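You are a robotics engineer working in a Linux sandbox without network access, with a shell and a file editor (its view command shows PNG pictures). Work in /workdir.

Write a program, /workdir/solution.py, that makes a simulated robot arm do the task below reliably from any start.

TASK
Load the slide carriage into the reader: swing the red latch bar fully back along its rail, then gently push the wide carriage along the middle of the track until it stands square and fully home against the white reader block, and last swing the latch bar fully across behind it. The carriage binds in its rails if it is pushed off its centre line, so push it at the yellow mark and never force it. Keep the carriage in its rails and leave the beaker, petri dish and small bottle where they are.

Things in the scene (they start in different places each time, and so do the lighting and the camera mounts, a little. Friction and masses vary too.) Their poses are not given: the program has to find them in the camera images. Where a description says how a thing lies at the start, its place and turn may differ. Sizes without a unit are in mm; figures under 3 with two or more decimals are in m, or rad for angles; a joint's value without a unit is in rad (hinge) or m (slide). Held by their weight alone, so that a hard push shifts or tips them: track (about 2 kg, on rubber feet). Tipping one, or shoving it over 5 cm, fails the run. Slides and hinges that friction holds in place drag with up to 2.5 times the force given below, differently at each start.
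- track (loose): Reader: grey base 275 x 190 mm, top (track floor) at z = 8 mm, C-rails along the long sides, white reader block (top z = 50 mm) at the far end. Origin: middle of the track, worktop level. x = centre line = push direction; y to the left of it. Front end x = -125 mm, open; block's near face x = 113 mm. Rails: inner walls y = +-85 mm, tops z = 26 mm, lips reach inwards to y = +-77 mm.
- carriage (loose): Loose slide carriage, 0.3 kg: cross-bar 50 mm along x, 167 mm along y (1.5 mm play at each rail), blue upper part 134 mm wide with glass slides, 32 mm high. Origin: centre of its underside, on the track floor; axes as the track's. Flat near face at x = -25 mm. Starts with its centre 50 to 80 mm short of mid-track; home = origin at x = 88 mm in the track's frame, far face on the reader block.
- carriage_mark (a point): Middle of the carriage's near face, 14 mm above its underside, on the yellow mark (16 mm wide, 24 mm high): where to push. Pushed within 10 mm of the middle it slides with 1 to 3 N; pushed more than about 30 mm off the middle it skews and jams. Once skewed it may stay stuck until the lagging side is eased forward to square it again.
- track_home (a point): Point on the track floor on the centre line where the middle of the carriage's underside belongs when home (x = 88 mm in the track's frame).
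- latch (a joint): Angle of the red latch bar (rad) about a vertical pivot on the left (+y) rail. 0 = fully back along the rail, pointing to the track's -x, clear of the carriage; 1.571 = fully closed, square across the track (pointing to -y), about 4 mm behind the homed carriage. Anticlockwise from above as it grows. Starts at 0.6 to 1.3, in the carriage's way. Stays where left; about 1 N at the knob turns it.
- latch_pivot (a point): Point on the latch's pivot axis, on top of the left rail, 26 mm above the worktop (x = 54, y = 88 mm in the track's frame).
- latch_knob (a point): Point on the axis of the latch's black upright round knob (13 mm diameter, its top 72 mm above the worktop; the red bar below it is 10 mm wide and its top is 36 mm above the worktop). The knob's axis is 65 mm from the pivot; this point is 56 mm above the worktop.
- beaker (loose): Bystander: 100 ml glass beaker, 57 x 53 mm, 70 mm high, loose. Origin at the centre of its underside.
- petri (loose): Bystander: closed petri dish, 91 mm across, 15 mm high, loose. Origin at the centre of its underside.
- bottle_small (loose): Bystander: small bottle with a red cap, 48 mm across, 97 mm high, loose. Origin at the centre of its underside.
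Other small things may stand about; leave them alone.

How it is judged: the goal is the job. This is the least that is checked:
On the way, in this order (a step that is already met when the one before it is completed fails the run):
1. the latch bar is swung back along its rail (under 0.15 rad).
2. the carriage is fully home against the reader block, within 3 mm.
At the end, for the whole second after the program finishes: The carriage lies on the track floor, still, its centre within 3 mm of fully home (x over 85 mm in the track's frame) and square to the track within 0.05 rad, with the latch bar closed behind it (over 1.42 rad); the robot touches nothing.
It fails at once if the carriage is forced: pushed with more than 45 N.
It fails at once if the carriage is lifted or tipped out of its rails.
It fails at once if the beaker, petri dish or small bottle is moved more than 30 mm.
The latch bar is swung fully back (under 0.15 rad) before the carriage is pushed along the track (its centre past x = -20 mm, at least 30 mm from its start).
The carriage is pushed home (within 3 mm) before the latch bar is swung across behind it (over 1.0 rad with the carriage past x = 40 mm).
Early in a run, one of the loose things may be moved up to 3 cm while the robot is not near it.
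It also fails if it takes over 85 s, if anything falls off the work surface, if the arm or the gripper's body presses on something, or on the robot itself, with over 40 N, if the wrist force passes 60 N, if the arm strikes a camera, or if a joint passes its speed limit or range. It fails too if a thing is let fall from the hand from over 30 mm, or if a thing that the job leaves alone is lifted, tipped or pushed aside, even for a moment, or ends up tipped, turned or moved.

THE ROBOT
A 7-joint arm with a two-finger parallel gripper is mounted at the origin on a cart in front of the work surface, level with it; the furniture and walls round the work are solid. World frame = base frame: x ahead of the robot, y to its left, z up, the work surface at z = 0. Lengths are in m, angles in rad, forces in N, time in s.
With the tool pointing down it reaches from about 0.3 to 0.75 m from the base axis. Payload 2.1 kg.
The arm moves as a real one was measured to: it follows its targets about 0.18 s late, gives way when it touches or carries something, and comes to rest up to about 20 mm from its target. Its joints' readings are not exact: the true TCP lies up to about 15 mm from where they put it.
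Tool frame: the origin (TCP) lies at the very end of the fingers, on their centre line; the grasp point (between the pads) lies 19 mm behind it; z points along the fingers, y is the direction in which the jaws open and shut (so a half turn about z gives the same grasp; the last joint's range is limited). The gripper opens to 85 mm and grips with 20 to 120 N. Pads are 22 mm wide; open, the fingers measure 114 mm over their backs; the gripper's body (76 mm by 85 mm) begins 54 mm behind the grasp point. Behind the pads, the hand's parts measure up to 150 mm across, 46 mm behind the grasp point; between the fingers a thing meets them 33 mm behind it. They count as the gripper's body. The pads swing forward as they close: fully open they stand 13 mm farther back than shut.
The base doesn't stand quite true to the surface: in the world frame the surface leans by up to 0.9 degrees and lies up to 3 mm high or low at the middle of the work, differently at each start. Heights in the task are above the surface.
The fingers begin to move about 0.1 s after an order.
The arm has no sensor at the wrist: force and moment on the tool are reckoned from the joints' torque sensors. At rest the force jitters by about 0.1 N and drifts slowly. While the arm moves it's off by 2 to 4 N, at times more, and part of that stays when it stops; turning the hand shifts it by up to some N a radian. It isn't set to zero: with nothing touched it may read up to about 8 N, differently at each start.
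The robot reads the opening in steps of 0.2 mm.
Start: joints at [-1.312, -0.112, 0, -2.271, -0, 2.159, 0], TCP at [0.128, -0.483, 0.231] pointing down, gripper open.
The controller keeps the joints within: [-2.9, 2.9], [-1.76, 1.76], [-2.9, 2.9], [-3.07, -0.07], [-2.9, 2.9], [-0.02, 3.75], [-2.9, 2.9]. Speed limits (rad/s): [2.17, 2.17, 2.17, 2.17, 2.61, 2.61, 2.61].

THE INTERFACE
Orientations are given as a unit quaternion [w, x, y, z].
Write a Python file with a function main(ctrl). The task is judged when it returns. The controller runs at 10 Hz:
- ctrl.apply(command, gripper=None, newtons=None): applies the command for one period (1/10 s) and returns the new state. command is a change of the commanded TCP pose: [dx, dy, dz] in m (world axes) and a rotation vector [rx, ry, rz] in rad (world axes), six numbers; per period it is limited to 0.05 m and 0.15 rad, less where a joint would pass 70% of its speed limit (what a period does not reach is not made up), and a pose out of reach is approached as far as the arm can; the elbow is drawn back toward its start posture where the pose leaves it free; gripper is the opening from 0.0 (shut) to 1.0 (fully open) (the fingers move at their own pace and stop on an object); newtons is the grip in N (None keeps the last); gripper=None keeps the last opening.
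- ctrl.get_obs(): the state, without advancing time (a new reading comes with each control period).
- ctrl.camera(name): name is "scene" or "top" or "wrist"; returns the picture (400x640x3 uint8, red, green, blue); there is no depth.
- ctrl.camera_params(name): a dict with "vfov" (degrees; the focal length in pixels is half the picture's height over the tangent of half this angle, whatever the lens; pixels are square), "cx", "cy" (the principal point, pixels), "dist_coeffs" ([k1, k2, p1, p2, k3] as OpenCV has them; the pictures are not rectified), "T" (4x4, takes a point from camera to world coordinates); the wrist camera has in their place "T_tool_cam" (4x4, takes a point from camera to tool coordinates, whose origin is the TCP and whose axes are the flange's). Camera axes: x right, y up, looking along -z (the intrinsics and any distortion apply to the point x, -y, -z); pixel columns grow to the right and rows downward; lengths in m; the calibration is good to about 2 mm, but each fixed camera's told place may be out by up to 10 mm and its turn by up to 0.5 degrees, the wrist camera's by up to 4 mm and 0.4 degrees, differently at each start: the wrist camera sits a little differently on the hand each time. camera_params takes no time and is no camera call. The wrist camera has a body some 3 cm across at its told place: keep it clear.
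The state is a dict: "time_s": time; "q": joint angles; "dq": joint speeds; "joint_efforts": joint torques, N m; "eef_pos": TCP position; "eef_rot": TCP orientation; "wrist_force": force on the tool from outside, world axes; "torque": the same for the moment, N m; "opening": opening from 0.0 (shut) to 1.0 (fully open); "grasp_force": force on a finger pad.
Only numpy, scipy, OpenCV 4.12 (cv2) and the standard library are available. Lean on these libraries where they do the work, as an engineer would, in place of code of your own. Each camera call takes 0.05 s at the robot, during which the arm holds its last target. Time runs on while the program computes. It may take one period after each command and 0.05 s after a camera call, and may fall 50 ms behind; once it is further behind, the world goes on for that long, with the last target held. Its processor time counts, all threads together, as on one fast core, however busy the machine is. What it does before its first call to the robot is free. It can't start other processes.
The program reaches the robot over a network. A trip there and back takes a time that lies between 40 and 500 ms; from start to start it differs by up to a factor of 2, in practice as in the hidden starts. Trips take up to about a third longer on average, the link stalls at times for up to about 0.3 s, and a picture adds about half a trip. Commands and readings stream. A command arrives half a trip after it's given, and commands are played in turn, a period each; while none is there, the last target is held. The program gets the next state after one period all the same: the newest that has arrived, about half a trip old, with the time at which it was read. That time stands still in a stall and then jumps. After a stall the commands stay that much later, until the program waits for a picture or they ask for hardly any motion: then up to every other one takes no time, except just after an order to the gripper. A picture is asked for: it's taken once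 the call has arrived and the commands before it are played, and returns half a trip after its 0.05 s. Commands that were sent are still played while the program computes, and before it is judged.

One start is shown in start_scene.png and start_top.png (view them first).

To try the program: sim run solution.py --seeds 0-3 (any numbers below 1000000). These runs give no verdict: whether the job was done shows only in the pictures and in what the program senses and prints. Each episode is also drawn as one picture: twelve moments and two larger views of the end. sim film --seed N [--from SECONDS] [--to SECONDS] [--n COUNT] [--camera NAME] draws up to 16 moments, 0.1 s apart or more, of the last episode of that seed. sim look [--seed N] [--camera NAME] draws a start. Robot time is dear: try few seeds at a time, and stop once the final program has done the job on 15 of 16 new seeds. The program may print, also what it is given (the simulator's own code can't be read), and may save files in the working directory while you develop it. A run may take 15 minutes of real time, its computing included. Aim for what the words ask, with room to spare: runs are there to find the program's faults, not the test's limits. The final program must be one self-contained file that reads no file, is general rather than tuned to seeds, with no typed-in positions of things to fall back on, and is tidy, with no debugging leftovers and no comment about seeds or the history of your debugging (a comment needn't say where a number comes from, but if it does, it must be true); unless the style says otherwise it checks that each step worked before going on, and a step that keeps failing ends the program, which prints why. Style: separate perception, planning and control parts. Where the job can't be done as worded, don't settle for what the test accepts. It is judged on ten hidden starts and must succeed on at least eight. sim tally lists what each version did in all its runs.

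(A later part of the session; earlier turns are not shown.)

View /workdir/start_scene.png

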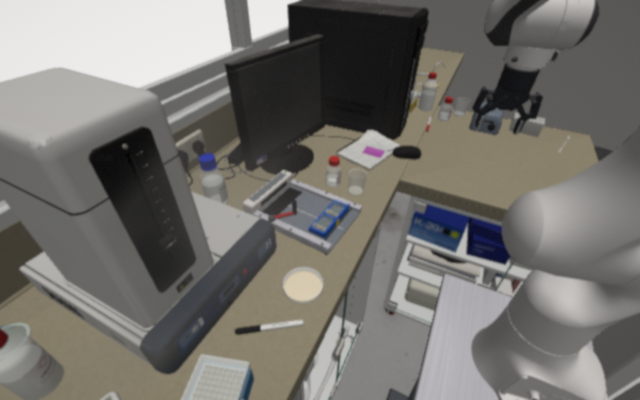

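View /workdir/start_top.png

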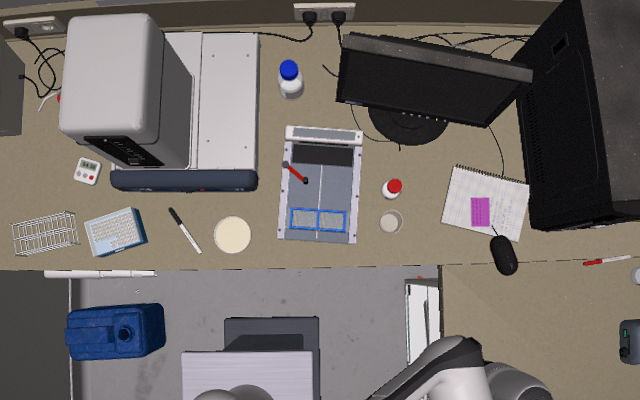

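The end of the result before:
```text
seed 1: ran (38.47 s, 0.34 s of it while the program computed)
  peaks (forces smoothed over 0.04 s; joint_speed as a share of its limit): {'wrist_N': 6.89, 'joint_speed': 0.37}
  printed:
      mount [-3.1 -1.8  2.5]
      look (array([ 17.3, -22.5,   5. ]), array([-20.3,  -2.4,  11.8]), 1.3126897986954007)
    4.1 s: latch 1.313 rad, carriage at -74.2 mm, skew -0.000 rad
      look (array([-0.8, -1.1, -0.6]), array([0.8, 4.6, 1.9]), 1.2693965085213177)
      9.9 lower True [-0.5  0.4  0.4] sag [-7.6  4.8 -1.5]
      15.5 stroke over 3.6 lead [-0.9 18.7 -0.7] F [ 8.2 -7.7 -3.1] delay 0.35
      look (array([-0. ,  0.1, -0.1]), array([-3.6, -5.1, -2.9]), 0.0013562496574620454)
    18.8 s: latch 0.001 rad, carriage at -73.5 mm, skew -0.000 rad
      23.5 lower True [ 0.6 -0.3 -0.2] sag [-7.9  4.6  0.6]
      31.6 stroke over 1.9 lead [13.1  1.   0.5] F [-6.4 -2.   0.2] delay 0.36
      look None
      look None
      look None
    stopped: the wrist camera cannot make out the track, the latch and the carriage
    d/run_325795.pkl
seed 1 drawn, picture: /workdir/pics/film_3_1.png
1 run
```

```bash
cd /workdir; cat > show.py <<'E'
import pickle,sys,cv2,numpy as np
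D=pickle.load(open(sys.argv[1],'rb'));im=[p[1][:,:,::-1] for p in D['pics'][2:]]
if len(im)%2: im.append(im[0]*0)
cv2.imwrite('m.png',np.vstack([np.hstack(im[i:i+2]) for i in range(0,len(im),2)]))
E
cat > trace.py <<'E'
import pickle,sys,numpy as np
np.set_printoptions(precision=1,suppress=True,linewidth=160,sign=' ')
D=pickle.load(open(sys.argv[1],'rb'));tr=[l[2] for l in D['L'] if l[2] is not None][1];I=np.linalg.inv(tr)
which=[int(a) for a in sys.argv[2:]]
for n,(nm,a,b) in enumerate([e for e in D['ev'] if e[0]=='stroke']):
  if n in which:
    print(nm)
    for k in range(a-3,min(b+22,len(D['log']))):
        o=D['log'][k][1];p=(I@np.r_[o['eef_pos'],1])[:3]*1e3;t=(I@D['T'][k][0][:,3])[:3]*1e3
        print('*' if a<=k<b else ' ','%.1f'%o['time_s'],t,p,'ang %.2f r %.1f'%(np.arctan2(88-p[1],54-p[0]),np.hypot(88-p[1],54-p[0])),I[:3,:3]@o['wrist_force'],'%.1f %.1f'%(o['opening']*85,o['grasp_force']))
E
python3 show.py d/run_325795.pkl; python3 trace.py d/run_325795.pkl 0 1
```

View /workdir/m.png

View /workdir/pics/film_3_1.png

```text
stroke
  9.8 [ 37.4  25.2  53. ] [ 36.1  26.   54.3] ang 1.29 r 64.6 [-3.7  6.5  1.6] 29.9 0.0
  9.9 [ 37.4  25.2  53. ] [ 36.5  25.8  53.3] ang 1.30 r 64.6 [-4.6  5.9  0.7] 29.9 0.0
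  9.9 [ 37.4  25.2  53. ] [ 36.9  25.6  53.4] ang 1.30 r 64.7 [-4.9  5.8  0.3] 29.9 0.0
* 10.0 [ 36.6  25.4  53. ] [ 37.3  25.4  53.7] ang 1.31 r 64.8 [-4.2  5.4  0.5] 29.9 0.0
* 10.2 [ 35.1  25.8  53. ] [ 37.5  25.3  53.9] ang 1.31 r 64.8 [-3.7  5.3  0.9] 29.9 0.0
* 10.3 [ 32.8  26.5  53. ] [ 37.4  25.   53.8] ang 1.31 r 65.1 [-4.   5.9  2.1] 19.4 0.7
* 10.4 [ 30.   27.6  53. ] [ 37.2  24.6  53.7] ang 1.31 r 65.6 [-3.6  6.7  1. ] 18.9 0.4
* 10.5 [ 27.2  28.8  53. ] [ 36.8  23.8  53.6] ang 1.31 r 66.5 [-2.3  7.5  1.5] 18.9 0.3
* 10.6 [ 24.5  30.1  53. ] [ 36.1  22.9  53.2] ang 1.30 r 67.5 [-2.9  7.   0.4] 18.9 0.1
* 10.7 [ 21.9  31.5  53. ] [ 35.   22.4  52.5] ang 1.29 r 68.3 [-2.3  6.6  0.8] 18.9 0.0
* 10.8 [ 19.3  33.   53. ] [ 33.1  22.4  50.8] ang 1.26 r 68.8 [-1.9  5.3  0.2] 18.9 0.0
* 10.8 [ 16.8  34.7  53. ] [ 31.7  23.4  49. ] ang 1.24 r 68.3 [-1.3  6.9  0.8] 18.9 0.0
* 11.0 [ 14.4  36.5  53. ] [ 30.9  24.8  47.3] ang 1.22 r 67.3 [-0.9  5.3  0.9] 18.9 0.5
* 11.1 [ 12.1  38.3  53. ] [ 30.7  25.4  47.7] ang 1.21 r 66.8 [ 0.5  5.4 -0.2] 18.9 0.8
* 11.2 [  9.8  40.3  53. ] [ 29.   26.4  47.8] ang 1.18 r 66.5 [ 0.3  3.7  0.6] 18.9 0.9
* 11.3 [  7.7  42.4  53. ] [ 26.6  27.6  48.1] ang 1.14 r 66.3 [ 0.5  3.5 -1.7] 18.9 0.9
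* 11.4 [  5.6  44.6  53. ] [ 23.8  29.1  48.2] ang 1.10 r 66.2 [ 1.6  3.5 -2.4] 18.9 1.0
* 11.4 [  3.7  46.9  53. ] [ 21.6  30.4  48.4] ang 1.06 r 66.1 [-0.1  2.5 -1.8] 18.9 1.0
* 11.6 [  1.8  49.2  53. ] [ 18.7  32.7  48.9] ang 1.00 r 65.6 [-0.1  3.9 -1.6] 18.9 1.1
* 11.7 [  0.1  51.7  53. ] [ 16.5  34.9  49.4] ang 0.96 r 65.0 [-0.   1.8 -1.7] 18.9 1.1
* 11.8 [-1.5 54.2 53. ] [ 14.4  37.4  50.1] ang 0.91 r 64.3 [ 0.6  3.4 -2.7] 18.9 1.1
* 11.9 [-3.  56.8 53. ] [ 12.4  39.9  50.7] ang 0.86 r 63.6 [ 0.8  1.5 -1.8] 18.9 1.1
* 12.0 [-4.4 59.5 53. ] [ 10.5  42.6  51.3] ang 0.81 r 62.9 [ 1.   2.6 -0.7] 18.9 1.1
* 12.1 [-5.7 62.2 53. ] [  8.7  45.   51.7] ang 0.76 r 62.4 [ 0.2  1.6 -0.5] 18.9 1.0
* 12.2 [-6.8 65.  53. ] [  6.7  47.8  52. ] ang 0.70 r 62.1 [ 1.6  1.8 -2.3] 18.9 1.0
* 12.3 [-7.8 67.8 53. ] [  4.8  50.3  52.1] ang 0.65 r 61.9 [ 0.   1.3 -1.2] 18.9 1.1
* 12.4 [-8.7 70.7 53. ] [  3.   52.9  52.2] ang 0.60 r 62.0 [ 0.2  1.4 -1.6] 18.9 1.1
* 12.5 [-9.4 73.6 53. ] [  1.3  55.5  52.3] ang 0.55 r 61.9 [ 0.7  2.3  0.1] 18.9 1.0
* 12.6 [-10.   76.5  53. ] [-0.1 58.3 52.4] ang 0.50 r 61.7 [ 0.8  1.3 -0.8] 18.9 1.0
* 12.7 [-10.4  79.5  53. ] [-1.2 60.9 52.6] ang 0.46 r 61.5 [-0.1  2.5 -0.7] 18.9 1.1
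* 12.8 [-10.8  82.5  53. ] [-2.6 63.9 52.6] ang 0.40 r 61.5 [-1.2  1.5 -1.5] 18.9 1.0
* 12.8 [-11.   85.5  53. ] [-3.6 66.6 52.7] ang 0.36 r 61.5 [ 1.7  1.2 -1.3] 18.9 1.0
* 13.0 [-11.   88.5  53. ] [-4.8 70.  52.7] ang 0.30 r 61.5 [ 1.5  1.3 -1.2] 18.9 1.0
* 13.1 [-10.9  91.   53. ] [-5.6 73.1 52.8] ang 0.25 r 61.5 [ 0.8  1.8 -1.9] 18.9 1.0
* 13.2 [-10.8  93.2  53. ] [-6.3 76.2 52.9] ang 0.19 r 61.5 [-0.8  0.3 -1.7] 18.9 1.0
* 13.2 [-10.6  95.   53. ] [-6.8 78.9 52.9] ang 0.15 r 61.5 [ 2.6  2.5 -0.7] 18.9 1.0
* 13.4 [-10.5  96.4  53. ] [-7.3 81.8 53. ] ang 0.10 r 61.6 [ 1.4  0.1 -1. ] 18.9 0.9
* 13.5 [-10.3  97.5  53. ] [-7.5 84.1 53. ] ang 0.06 r 61.7 [ 1.8  2.2 -0.7] 18.9 0.9
* 13.6 [-10.2  98.3  53. ] [-7.7 85.8 53. ] ang 0.04 r 61.7 [ 1.9  0.8 -2.2] 18.9 0.8
* 13.7 [-10.   99.1  53. ] [-7.7 86.9 53.1] ang 0.02 r 61.7 [ 2.   0.9 -2.6] 18.9 0.8
* 13.8 [-9.9 99.9 53. ] [-7.8 87.7 53.1] ang 0.00 r 61.8 [ 2.1  2.  -2.9] 18.9 0.8
* 13.9 [ -9.8 100.7  53. ] [-7.7 88.3 53.1] ang -0.00 r 61.7 [ 2.   2.1 -3.1] 18.9 0.7
* 14.0 [ -9.6 101.4  53. ] [-7.7 88.7 53.1] ang -0.01 r 61.7 [ 1.5  1.5 -2.7] 18.9 0.7
* 14.1 [ -9.4 102.2  53. ] [-7.7 89.1 53.2] ang -0.02 r 61.7 [ 2.5  1.7 -1.9] 18.9 0.7
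* 14.2 [ -9.2 103.   53. ] [-7.7 89.6 53.2] ang -0.03 r 61.7 [ 2.3  1.2 -1.5] 18.9 0.7
* 14.3 [ -9.1 103.8  53. ] [-7.7 90.1 53.3] ang -0.03 r 61.7 [ 2.7  0.9 -1.6] 18.9 0.6
* 14.4 [ -8.9 104.6  53. ] [-7.6 90.8 53.4] ang -0.05 r 61.7 [ 1.4  0.7 -2.5] 18.9 0.6
* 14.5 [ -8.6 105.3  53. ] [-7.7 91.5 53.4] ang -0.06 r 61.8 [ 1.5  0.8 -3.4] 18.9 0.6
* 14.6 [ -8.4 106.1  53. ] [-7.7 92.3 53.5] ang -0.07 r 61.8 [ 2.7  1.4 -2.3] 18.9 0.6
* 14.7 [ -8.2 106.9  53. ] [-7.7 93.1 53.5] ang -0.08 r 61.9 [ 2.7  1.1 -1.7] 18.9 0.6
* 14.8 [ -8.  107.6  53. ] [-7.6 93.9 53.6] ang -0.10 r 61.9 [ 2.8  0.6 -2.1] 18.9 0.6
* 14.9 [ -7.7 108.4  53. ] [-7.5 94.  53.4] ang -0.10 r 61.8 [ 2.7  0.6 -2.2] 18.9 0.8
* 15.0 [ -7.5 109.1  53. ] [-7.4 94.1 53.5] ang -0.10 r 61.7 [ 2.  -0.3 -1.9] 18.9 1.1
* 15.1 [ -7.2 109.9  53. ] [-7.3 94.1 53.4] ang -0.10 r 61.6 [ 2.4 -1.3 -2.5] 18.9 1.2
* 15.2 [ -6.9 110.6  53. ] [-7.1 94.1 53.4] ang -0.10 r 61.5 [ 1.6 -3.  -1.6] 18.9 1.4
* 15.3 [ -6.6 111.4  53. ] [-7.  94.1 53.4] ang -0.10 r 61.3 [ 3.2 -2.  -3.7] 18.9 1.6
* 15.4 [ -6.4 112.1  53. ] [-6.9 94.1 53.4] ang -0.10 r 61.2 [ 3.3 -2.9 -2.4] 18.9 1.7
* 15.5 [ -6.  112.9  53. ] [-6.8 94.1 53.4] ang -0.10 r 61.1 [ 3.4 -3.8 -2. ] 18.9 1.9
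  15.5 [ -6.4 111.   53. ] [-6.7 94.2 53.4] ang -0.10 r 61.0 [ 2.9 -3.3 -2.9] 18.9 2.0
  15.7 [ -7.3 106.4  53. ] [-6.6 94.1 53.3] ang -0.10 r 60.9 [ 2.1 -4.1 -3.3] 18.9 2.1
  15.8 [ -8.5 100.4  53. ] [-6.6 97.2 53.4] ang -0.15 r 61.3 [ 2.4  2.6 -1.2] 29.7 0.0
  15.9 [-9.7 94.5 53. ] [ -6.6 100.1  53.7] ang -0.20 r 61.8 [-0.3 -2.3 -2.5] 29.9 2.3
  15.9 [-10.6  89.8  53. ] [-7.4 98.3 53.6] ang -0.17 r 62.2 [ 2.4  1.3 -0.8] 29.9 0.0
  16.1 [-11.  88.  53.] [-8.1 95.1 53.8] ang -0.11 r 62.5 [ 2.7  1.7 -0.5] 29.9 0.0
  16.2 [-11.  88.  53.] [-9.4 90.4 53.9] ang -0.04 r 63.4 [ 2.3  3.9 -0.6] 29.9 0.0
  16.3 [-11.  88.  53.] [-10.7  85.8  53.9] ang 0.03 r 64.8 [ 2.7  5.2 -1.3] 29.9 0.7
  16.4 [-11.  88.  53.] [-11.   84.5  54. ] ang 0.05 r 65.1 [ 2.8  3.7 -0.8] 29.9 0.4
  16.4 [-11.   88.   54.8] [-10.8  85.1  54.1] ang 0.04 r 64.9 [ 2.5  3.2 -0.3] 29.9 0.0
  16.6 [-11.   88.   59.6] [-10.7  85.5  54.1] ang 0.04 r 64.7 [ 1.8  3.6 -0.6] 29.9 0.0
  16.7 [-11.   88.   66.3] [-10.5  85.6  54.4] ang 0.04 r 64.5 [ 1.4  4.  -0. ] 29.9 0.0
  16.8 [-11.  88.  74.] [-9.7 85.5 56. ] ang 0.04 r 63.7 [ 2.2  2.9 -1.1] 29.9 0.0
  16.9 [-11.   88.   81.7] [-8.9 86.  59.8] ang 0.03 r 62.9 [ 2.6  4.9 -1.4] 29.9 0.0
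  17.0 [-11.   88.   88.4] [-8.7 86.7 66. ] ang 0.02 r 62.7 [ 1.4  3.3 -1. ] 29.9 0.0
  17.1 [-11.   88.   93.2] [-8.5 87.6 74.1] ang 0.01 r 62.5 [ 2.2  3.  -1.1] 29.9 0.0
  17.2 [-11.  88.  95.] [-8.4 88.3 82.7] ang -0.00 r 62.4 [ 2.1  3.6  0.3] 29.9 0.0
  17.2 [-11.7  85.   98.6] [-8.5 88.7 89.7] ang -0.01 r 62.5 [ 1.9  2.8 -0.3] 29.9 0.0
  17.4 [-13.4  76.9 108.3] [-8.5 88.7 95.6] ang -0.01 r 62.5 [ 3.3  3.4 -1.9] 29.9 0.0
  17.5 [-15.9  65.2 122.2] [-8.1 87.3 98.9] ang 0.01 r 62.2 [ 2.6  4.1  0.2] 29.9 0.0
  17.6 [-18.9  51.3 138.8] [ -8.4  84.  102.4] ang 0.06 r 62.5 [ 1.7  4.9 -1.5] 29.9 0.0
  17.6 [-22.1  36.7 156.2] [ -9.8  76.4 109.9] ang 0.18 r 64.8 [ 1.8  2.7 -2.3] 29.9 0.0
stroke
  23.3 [-123.4    0.6   19.5] [-123.6    0.5   20.9] ang 0.46 r 198.0 [ 0.8  3.5  0. ] 0.0 0.0
  23.4 [-123.4    0.6   19.5] [-123.3    0.3   19.4] ang 0.46 r 197.8 [ 2.1  3.9  0.2] 0.0 0.0
  23.5 [-123.4    0.6   19.5] [-122.9    0.2   19.2] ang 0.46 r 197.5 [ 1.7  4.7  0.5] 0.0 0.0
* 23.6 [-122.6    0.6   19.5] [-122.6    0.2   19.4] ang 0.46 r 197.2 [ 1.8  4.5  0.6] 0.0 0.0
* 23.7 [-121.     0.6   19.5] [-122.4    0.1   19.5] ang 0.46 r 197.1 [ 1.8  4.6  0.2] 0.0 0.0
* 23.8 [-118.6    0.6   19.5] [-122.2    0.2   19.6] ang 0.46 r 196.8 [ 2.7  3.7  0.4] 0.0 0.0
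* 23.9 [-115.6    0.6   19.5] [-121.4    0.2   19.9] ang 0.46 r 196.2 [ 1.6  4.1 -0.5] 0.0 0.0
* 24.0 [-112.6    0.6   19.5] [-119.8    0.2   20.4] ang 0.47 r 194.7 [ 0.8  4.8 -0.4] 0.0 0.0
* 24.1 [-109.6    0.6   19.5] [-117.4    0.1   20.8] ang 0.47 r 192.7 [ 0.7  3.6  0.1] 0.0 0.0
* 24.2 [-106.6    0.5   19.6] [-115.    -0.3   21. ] ang 0.48 r 190.6 [ 1.   4.8 -0.1] 0.0 0.0
* 24.3 [-103.6    0.5   19.6] [-112.1   -0.8   20.9] ang 0.49 r 188.4 [ 0.4  4.   0.2] 0.0 0.0
* 24.4 [-100.6    0.5   19.6] [-109.1   -1.5   20.6] ang 0.50 r 186.0 [ 0.6  4.4 -0. ] 0.0 0.0
* 24.5 [-97.6   0.5  19.6] [-106.4   -2.1   20.1] ang 0.51 r 183.9 [ 1.7  4.3 -0.4] 0.0 0.0
* 24.6 [-94.6   0.5  19.6] [-103.8   -2.5   19.7] ang 0.52 r 181.9 [ 0.1  4.5  1.8] 0.0 0.9
* 24.7 [-91.6   0.5  19.6] [-102.1   -2.9   19.6] ang 0.53 r 180.6 [-0.9  5.4  2.1] 0.0 0.7
* 24.8 [-88.6   0.5  19.6] [-99.7  -3.   19.6] ang 0.53 r 178.6 [-0.8  4.6  1. ] 0.0 0.7
* 24.9 [-85.6   0.5  19.7] [-97.1  -3.1  19.6] ang 0.54 r 176.4 [ 0.   4.2  0.2] 0.0 0.7
* 25.0 [-82.6   0.5  19.7] [-94.4  -3.1  19.6] ang 0.55 r 174.1 [ 0.3  4.1  1.1] 0.0 0.7
* 25.1 [-79.6   0.5  19.7] [-90.9  -2.8  19.6] ang 0.56 r 171.0 [ 0.2  4.5  1.7] 0.0 0.7
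* 25.2 [-76.6   0.5  19.7] [-87.9  -2.5  19.6] ang 0.57 r 168.3 [-0.8  5.2  2.1] -0.0 0.8
* 25.3 [-73.6   0.4  19.7] [-84.7  -2.6  19.6] ang 0.58 r 165.7 [-0.2  3.7  1.3] -0.0 0.9
* 25.4 [-70.6   0.4  19.7] [-82.1  -2.7  19.6] ang 0.59 r 163.5 [-1.5  2.8  1.3] -0.0 0.9
* 25.5 [-67.6   0.4  19.7] [-78.9  -2.8  19.6] ang 0.60 r 160.9 [-0.6  2.5  0.6] -0.0 1.0
* 25.6 [-64.6   0.4  19.8] [-76.   -2.8  19.6] ang 0.61 r 158.6 [-1.   1.9  0.4] -0.0 1.1
* 25.7 [-61.6   0.4  19.8] [-73.4  -2.8  19.6] ang 0.62 r 156.4 [ 0.2  3.1  0.8] -0.0 1.1
* 25.8 [-58.6   0.4  19.8] [-70.2  -2.8  19.6] ang 0.63 r 153.9 [-1.8  3.3  1.1] -0.0 1.2
* 25.9 [-55.6   0.4  19.8] [-67.8  -2.7  19.6] ang 0.64 r 151.9 [-2.3  3.3 -0.1] -0.0 1.2
* 26.0 [-52.6   0.4  19.8] [-64.5  -2.7  19.6] ang 0.65 r 149.2 [-1.2  0.   0.2] -0.0 1.3
* 26.1 [-49.6   0.4  19.8] [-61.8  -2.6  19.7] ang 0.66 r 147.0 [-2.7  0.5 -0.5] -0.0 1.3
* 26.2 [-46.6   0.4  19.8] [-58.7  -2.4  19.7] ang 0.68 r 144.4 [-1.3  2.4  0.2] -0.0 1.4
* 26.3 [-43.6   0.4  19.9] [-55.7  -2.1  19.7] ang 0.69 r 142.0 [-0.5  1.5  0.6] -0.0 1.4
* 26.4 [-40.6   0.3  19.9] [-52.7  -1.4  19.5] ang 0.70 r 139.2 [-1.8  0.5  0.8] -0.0 1.2
* 26.5 [-37.6   0.3  19.9] [-49.4  -0.4  19.4] ang 0.71 r 136.1 [-0.9  0.9  0.3] -0.0 1.2
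* 26.6 [-34.6   0.3  19.9] [-46.2   0.6  19.3] ang 0.72 r 133.0 [-1.3  1.9  1. ] -0.0 1.1
* 26.7 [-31.6   0.3  19.9] [-43.2   1.4  19.2] ang 0.73 r 130.2 [-1.4  2.2  0.6] -0.0 1.1
* 26.8 [-28.6   0.3  19.9] [-40.6   1.9  19.1] ang 0.74 r 127.9 [-1.3  0.9  1.1] 0.0 1.1
* 26.8 [-25.6   0.3  19.9] [-40.6   1.9  19.1] ang 0.74 r 127.9 [-1.3  0.9  1.1] 0.0 1.1
* 27.0 [-22.6   0.3  20. ] [-33.8   1.9  19.2] ang 0.78 r 123.0 [-0.7  3.  -0.2] 0.0 1.0
* 27.1 [-19.6   0.3  20. ] [-31.5   1.8  19.2] ang 0.79 r 121.4 [-0.7  1.4  0.7] 0.0 1.0
* 27.2 [-16.6   0.3  20. ] [-29.1   1.8  19.2] ang 0.80 r 119.8 [-1.2  1.8 -0.8] 0.0 1.0
* 27.3 [-13.6   0.3  20. ] [-26.8   1.7  19.2] ang 0.82 r 118.2 [-1.4  1.9 -0.2] 0.0 1.0
* 27.4 [-10.6   0.3  20. ] [-23.7   1.7  19.2] ang 0.84 r 116.2 [-0.8  3.2  0.3] 0.0 1.0
* 27.5 [-7.6  0.3 20. ] [-20.7   1.6  19.2] ang 0.86 r 114.2 [-2.3  2.4 -0.1] 0.0 1.0
* 27.6 [-4.6  0.2 20. ] [-17.6   1.5  19.2] ang 0.88 r 112.3 [-0.9  2.3  0.2] 0.0 0.9
* 27.7 [-1.6  0.2 20.1] [-14.6   1.5  19.2] ang 0.90 r 110.4 [-0.8  2.8  0.9] 0.0 0.9
* 27.8 [  1.4   0.2  20.1] [-11.5   1.4  19.3] ang 0.92 r 108.6 [-1.   2.7  0.1] 0.0 0.9
* 27.9 [  4.4   0.2  20.1] [-8.7  1.3 19.3] ang 0.94 r 107.0 [-1.   3.1 -1.2] 0.0 0.9
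* 28.0 [  7.4   0.2  20.1] [-5.4  1.3 19.3] ang 0.97 r 105.1 [-0.4  2.   0.3] 0.0 0.9
* 28.1 [ 10.4   0.2  20.1] [-2.4  1.2 19.3] ang 0.99 r 103.5 [ 0.2  2.3 -0.3] 0.0 0.9
* 28.2 [ 13.4   0.2  20.1] [  0.4   1.2  19.3] ang 1.02 r 102.1 [ 0.3  2.8 -1.7] 0.0 0.9
* 28.3 [ 16.4   0.2  20.1] [  3.4   1.1  19.3] ang 1.04 r 100.6 [-0.2  2.4 -0.5] 0.0 0.8
* 28.4 [ 19.4   0.2  20.2] [  6.4   1.   19.4] ang 1.07 r 99.2 [-1.5  1.  -0.7] 0.0 0.8
* 28.5 [ 22.4   0.2  20.2] [  9.7   1.   19.4] ang 1.10 r 97.7 [-1.5  3.1 -0.8] 0.0 0.8
* 28.6 [ 25.4   0.2  20.2] [ 12.4   0.9  19.4] ang 1.13 r 96.5 [-0.3  2.7 -1.2] 0.0 0.8
* 28.7 [ 28.4   0.1  20.2] [ 15.7   0.8  19.4] ang 1.16 r 95.2 [-0.8  3.4 -1.6] 0.0 0.8
* 28.8 [ 31.4   0.1  20.2] [ 18.7   0.8  19.4] ang 1.19 r 94.1 [-0.9  2.8 -1. ] 0.0 0.8
* 28.9 [ 34.4   0.1  20.2] [ 21.7   0.7  19.4] ang 1.22 r 93.1 [-0.4  3.6 -2.2] 0.0 0.8
* 29.0 [ 37.4   0.1  20.2] [ 24.7   0.6  19.5] ang 1.25 r 92.2 [-0.1  3.8  0.2] 0.0 0.8
* 29.1 [ 40.4   0.1  20.3] [ 27.5   0.6  19.5] ang 1.28 r 91.3 [ 0.7  4.  -1.6] 0.0 0.8
* 29.2 [ 43.2   0.1  20.3] [ 30.7   0.6  19.5] ang 1.31 r 90.4 [-0.7  3.  -0.5] 0.0 0.8
* 29.3 [ 45.6   0.1  20.3] [ 33.7   0.5  19.6] ang 1.34 r 89.8 [-2.4  1.7 -1. ] 0.0 0.8
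* 29.4 [ 47.6   0.1  20.3] [ 36.5   0.5  19.6] ang 1.37 r 89.2 [-0.5  2.1 -1.4] 0.0 0.8
* 29.5 [ 49.4   0.1  20.3] [ 39.6   0.5  19.6] ang 1.41 r 88.6 [-0.4  3.1  0.7] 0.0 0.7
* 29.6 [ 50.8   0.1  20.3] [ 42.3   0.5  19.6] ang 1.44 r 88.3 [-0.9  1.8 -0.6] 0.0 0.8
* 29.7 [ 51.9   0.1  20.3] [ 44.7   0.4  19.6] ang 1.46 r 88.1 [-1.3  1.7 -0.8] 0.0 0.7
* 29.8 [ 52.7   0.1  20.3] [ 46.7   0.4  19.7] ang 1.49 r 87.9 [-0.9  2.1 -1.1] 0.0 0.7
* 29.9 [ 53.5   0.1  20.3] [ 48.1   0.3  19.7] ang 1.50 r 87.9 [-0.3  2.7 -1.5] 0.0 0.7
* 30.0 [ 54.3   0.1  20.3] [ 49.8   0.3  19.7] ang 1.52 r 87.8 [-1.6  1.9 -0.3] 0.0 0.7
* 30.1 [ 55.1   0.1  20.3] [ 50.7   0.3  19.7] ang 1.53 r 87.8 [-2.1  2.7  0.1] 0.0 0.7
* 30.2 [ 55.9   0.1  20.3] [ 51.7   0.2  19.7] ang 1.54 r 87.8 [-0.3  4.  -1.3] 0.0 0.7
* 30.3 [ 56.7   0.1  20.3] [ 52.4   0.2  19.7] ang 1.55 r 87.8 [-1.6  4.  -1.4] 0.0 0.7
* 30.4 [ 57.5   0.1  20.3] [ 53.2   0.2  19.7] ang 1.56 r 87.9 [ 0.7  4.3 -0.9] 0.0 0.7
* 30.5 [ 58.3   0.1  20.3] [ 53.9   0.4  19.7] ang 1.57 r 87.6 [-0.7  4.2 -0.2] 0.0 1.5
* 30.6 [ 59.1   0.1  20.4] [ 53.8   0.3  19.7] ang 1.57 r 87.7 [-0.5  4.1 -1.1] 0.0 1.1
* 30.7 [ 59.9   0.1  20.4] [ 53.9   0.3  19.8] ang 1.57 r 87.7 [-0.9  4.7 -0.5] 0.0 1.4
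* 30.8 [ 60.7   0.   20.4] [ 53.9   0.3  19.8] ang 1.57 r 87.7 [-1.1  4.4 -0.5] 0.0 1.5
* 30.9 [ 61.5   0.   20.4] [ 53.9   0.3  19.8] ang 1.57 r 87.7 [-1.4  4.2 -0.4] 0.0 1.7
* 31.0 [ 62.3   0.   20.4] [ 53.9   0.3  19.8] ang 1.57 r 87.7 [-2.1  3.9 -0.5] 0.0 1.9
* 31.1 [ 63.1   0.   20.4] [ 53.9   0.3  19.8] ang 1.57 r 87.7 [-2.6  3.9 -0.1] 0.0 2.1
* 31.2 [ 63.9   0.   20.4] [ 53.9   0.2  19.8] ang 1.57 r 87.8 [-3.1  4.1  0.2] 0.0 2.2
* 31.3 [ 64.7   0.   20.4] [ 53.9   0.2  19.8] ang 1.57 r 87.8 [-3.9  3.5 -0.1] 0.0 2.4
* 31.4 [ 65.5   0.   20.4] [ 54.    0.2  19.8] ang 1.57 r 87.8 [-4.   3.2  0.7] 0.0 2.6
* 31.5 [ 66.3   0.   20.4] [ 54.    0.2  19.9] ang 1.57 r 87.8 [-4.7  3.   0.4] 0.0 2.8
* 31.6 [ 67.1   0.   20.4] [ 54.    0.2  19.9] ang 1.57 r 87.8 [-5.6  3.2  1.1] 0.0 3.0
  31.7 [ 65.9   0.   20.4] [ 54.    0.2  19.9] ang 1.57 r 87.8 [-6.3  3.4  0.9] 0.0 3.1
  31.8 [ 62.8   0.   20.4] [ 54.    0.1  19.9] ang 1.57 r 87.9 [-6.8  3.5  1. ] 0.0 3.3
  31.9 [ 58.3   0.1  20.3] [ 54.    0.1  19.9] ang 1.57 r 87.9 [-6.6  3.7  0.4] 0.0 3.3
  32.0 [ 52.9   0.1  20.3] [ 54.    0.1  19.9] ang 1.57 r 87.9 [-6.2  4.2  0.6] 0.0 3.2
  32.1 [ 47.2   0.1  20.3] [ 54.    0.1  19.9] ang 1.57 r 87.9 [-6.1  4.4  0.7] 0.0 3.1
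  32.2 [ 41.8   0.1  20.3] [ 53.9   0.1  19.8] ang 1.57 r 87.9 [-5.3  4.4  1.1] 0.0 2.6
  32.3 [ 37.3   0.1  20.2] [ 53.7   0.1  19.8] ang 1.57 r 87.9 [-3.7  4.1  1.9] 0.0 1.7
  32.4 [ 34.2   0.1  20.2] [ 53.6   0.1  19.6] ang 1.57 r 87.9 [-1.8  4.8  2.5] 0.0 1.0
  32.5 [ 33.    0.1  20.2] [ 53.    0.2  18.9] ang 1.56 r 87.8 [-0.2  4.4  0.7] 0.0 0.0
  32.6 [ 33.    0.1  22.1] [ 51.    0.5  17.2] ang 1.54 r 87.6 [ 1.1  4.   1.1] 0.0 0.0
  32.7 [ 33.    0.2  26.9] [ 48.2   0.5  15.7] ang 1.50 r 87.7 [ 0.9  4.2  2.1] 0.0 0.0
  32.8 [ 32.9   0.2  33.8] [ 45.5   0.3  15.1] ang 1.47 r 88.1 [ 1.8  5.1 -0.9] 0.0 0.0
  32.9 [ 32.9   0.2  41.7] [ 44.3   0.1  16.1] ang 1.46 r 88.4 [ 2.   4.2 -0.2] 0.0 0.0
  33.0 [ 32.9   0.2  49.6] [43.6 -0.4 19.2] ang 1.45 r 89.0 [ 1.1  3.8 -0.8] 0.0 0.0
  33.1 [ 32.8   0.3  56.5] [42.9 -1.3 24.5] ang 1.45 r 89.9 [ 1.1  3.7 -2. ] 0.0 0.0
  33.2 [ 32.8   0.3  61.4] [42.3 -2.2 31.7] ang 1.44 r 91.0 [ 1.4  4.5 -0.6] 0.0 0.0
  33.3 [ 32.8   0.3  63.2] [41.2 -2.4 39.9] ang 1.43 r 91.3 [ 1.1  3.8  0.3] 0.0 0.0
  33.4 [ 33.7   0.3  68. ] [40.1 -2.1 48.2] ang 1.42 r 91.2 [ 1.1  4.9 -0.5] 0.0 0.0
  33.5 [ 36.1   0.4  80.7] [38.8 -1.6 55.2] ang 1.40 r 90.9 [ 0.3  4.6  0.7] 0.0 0.0
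  33.6 [ 39.6   0.4  98.7] [37.5 -1.  59.9] ang 1.39 r 90.5 [ 1.1  3.8 -0.1] 0.0 0.0
  33.7 [  43.5    0.5  119.2] [36.5 -0.9 63.6] ang 1.38 r 90.6 [ 1.1  4.2 -0.9] 0.0 0.0
  33.8 [  47.4    0.6  139.8] [37.2 -1.7 69.4] ang 1.39 r 91.3 [-0.   4.8 -2.2] 0.0 0.0
```

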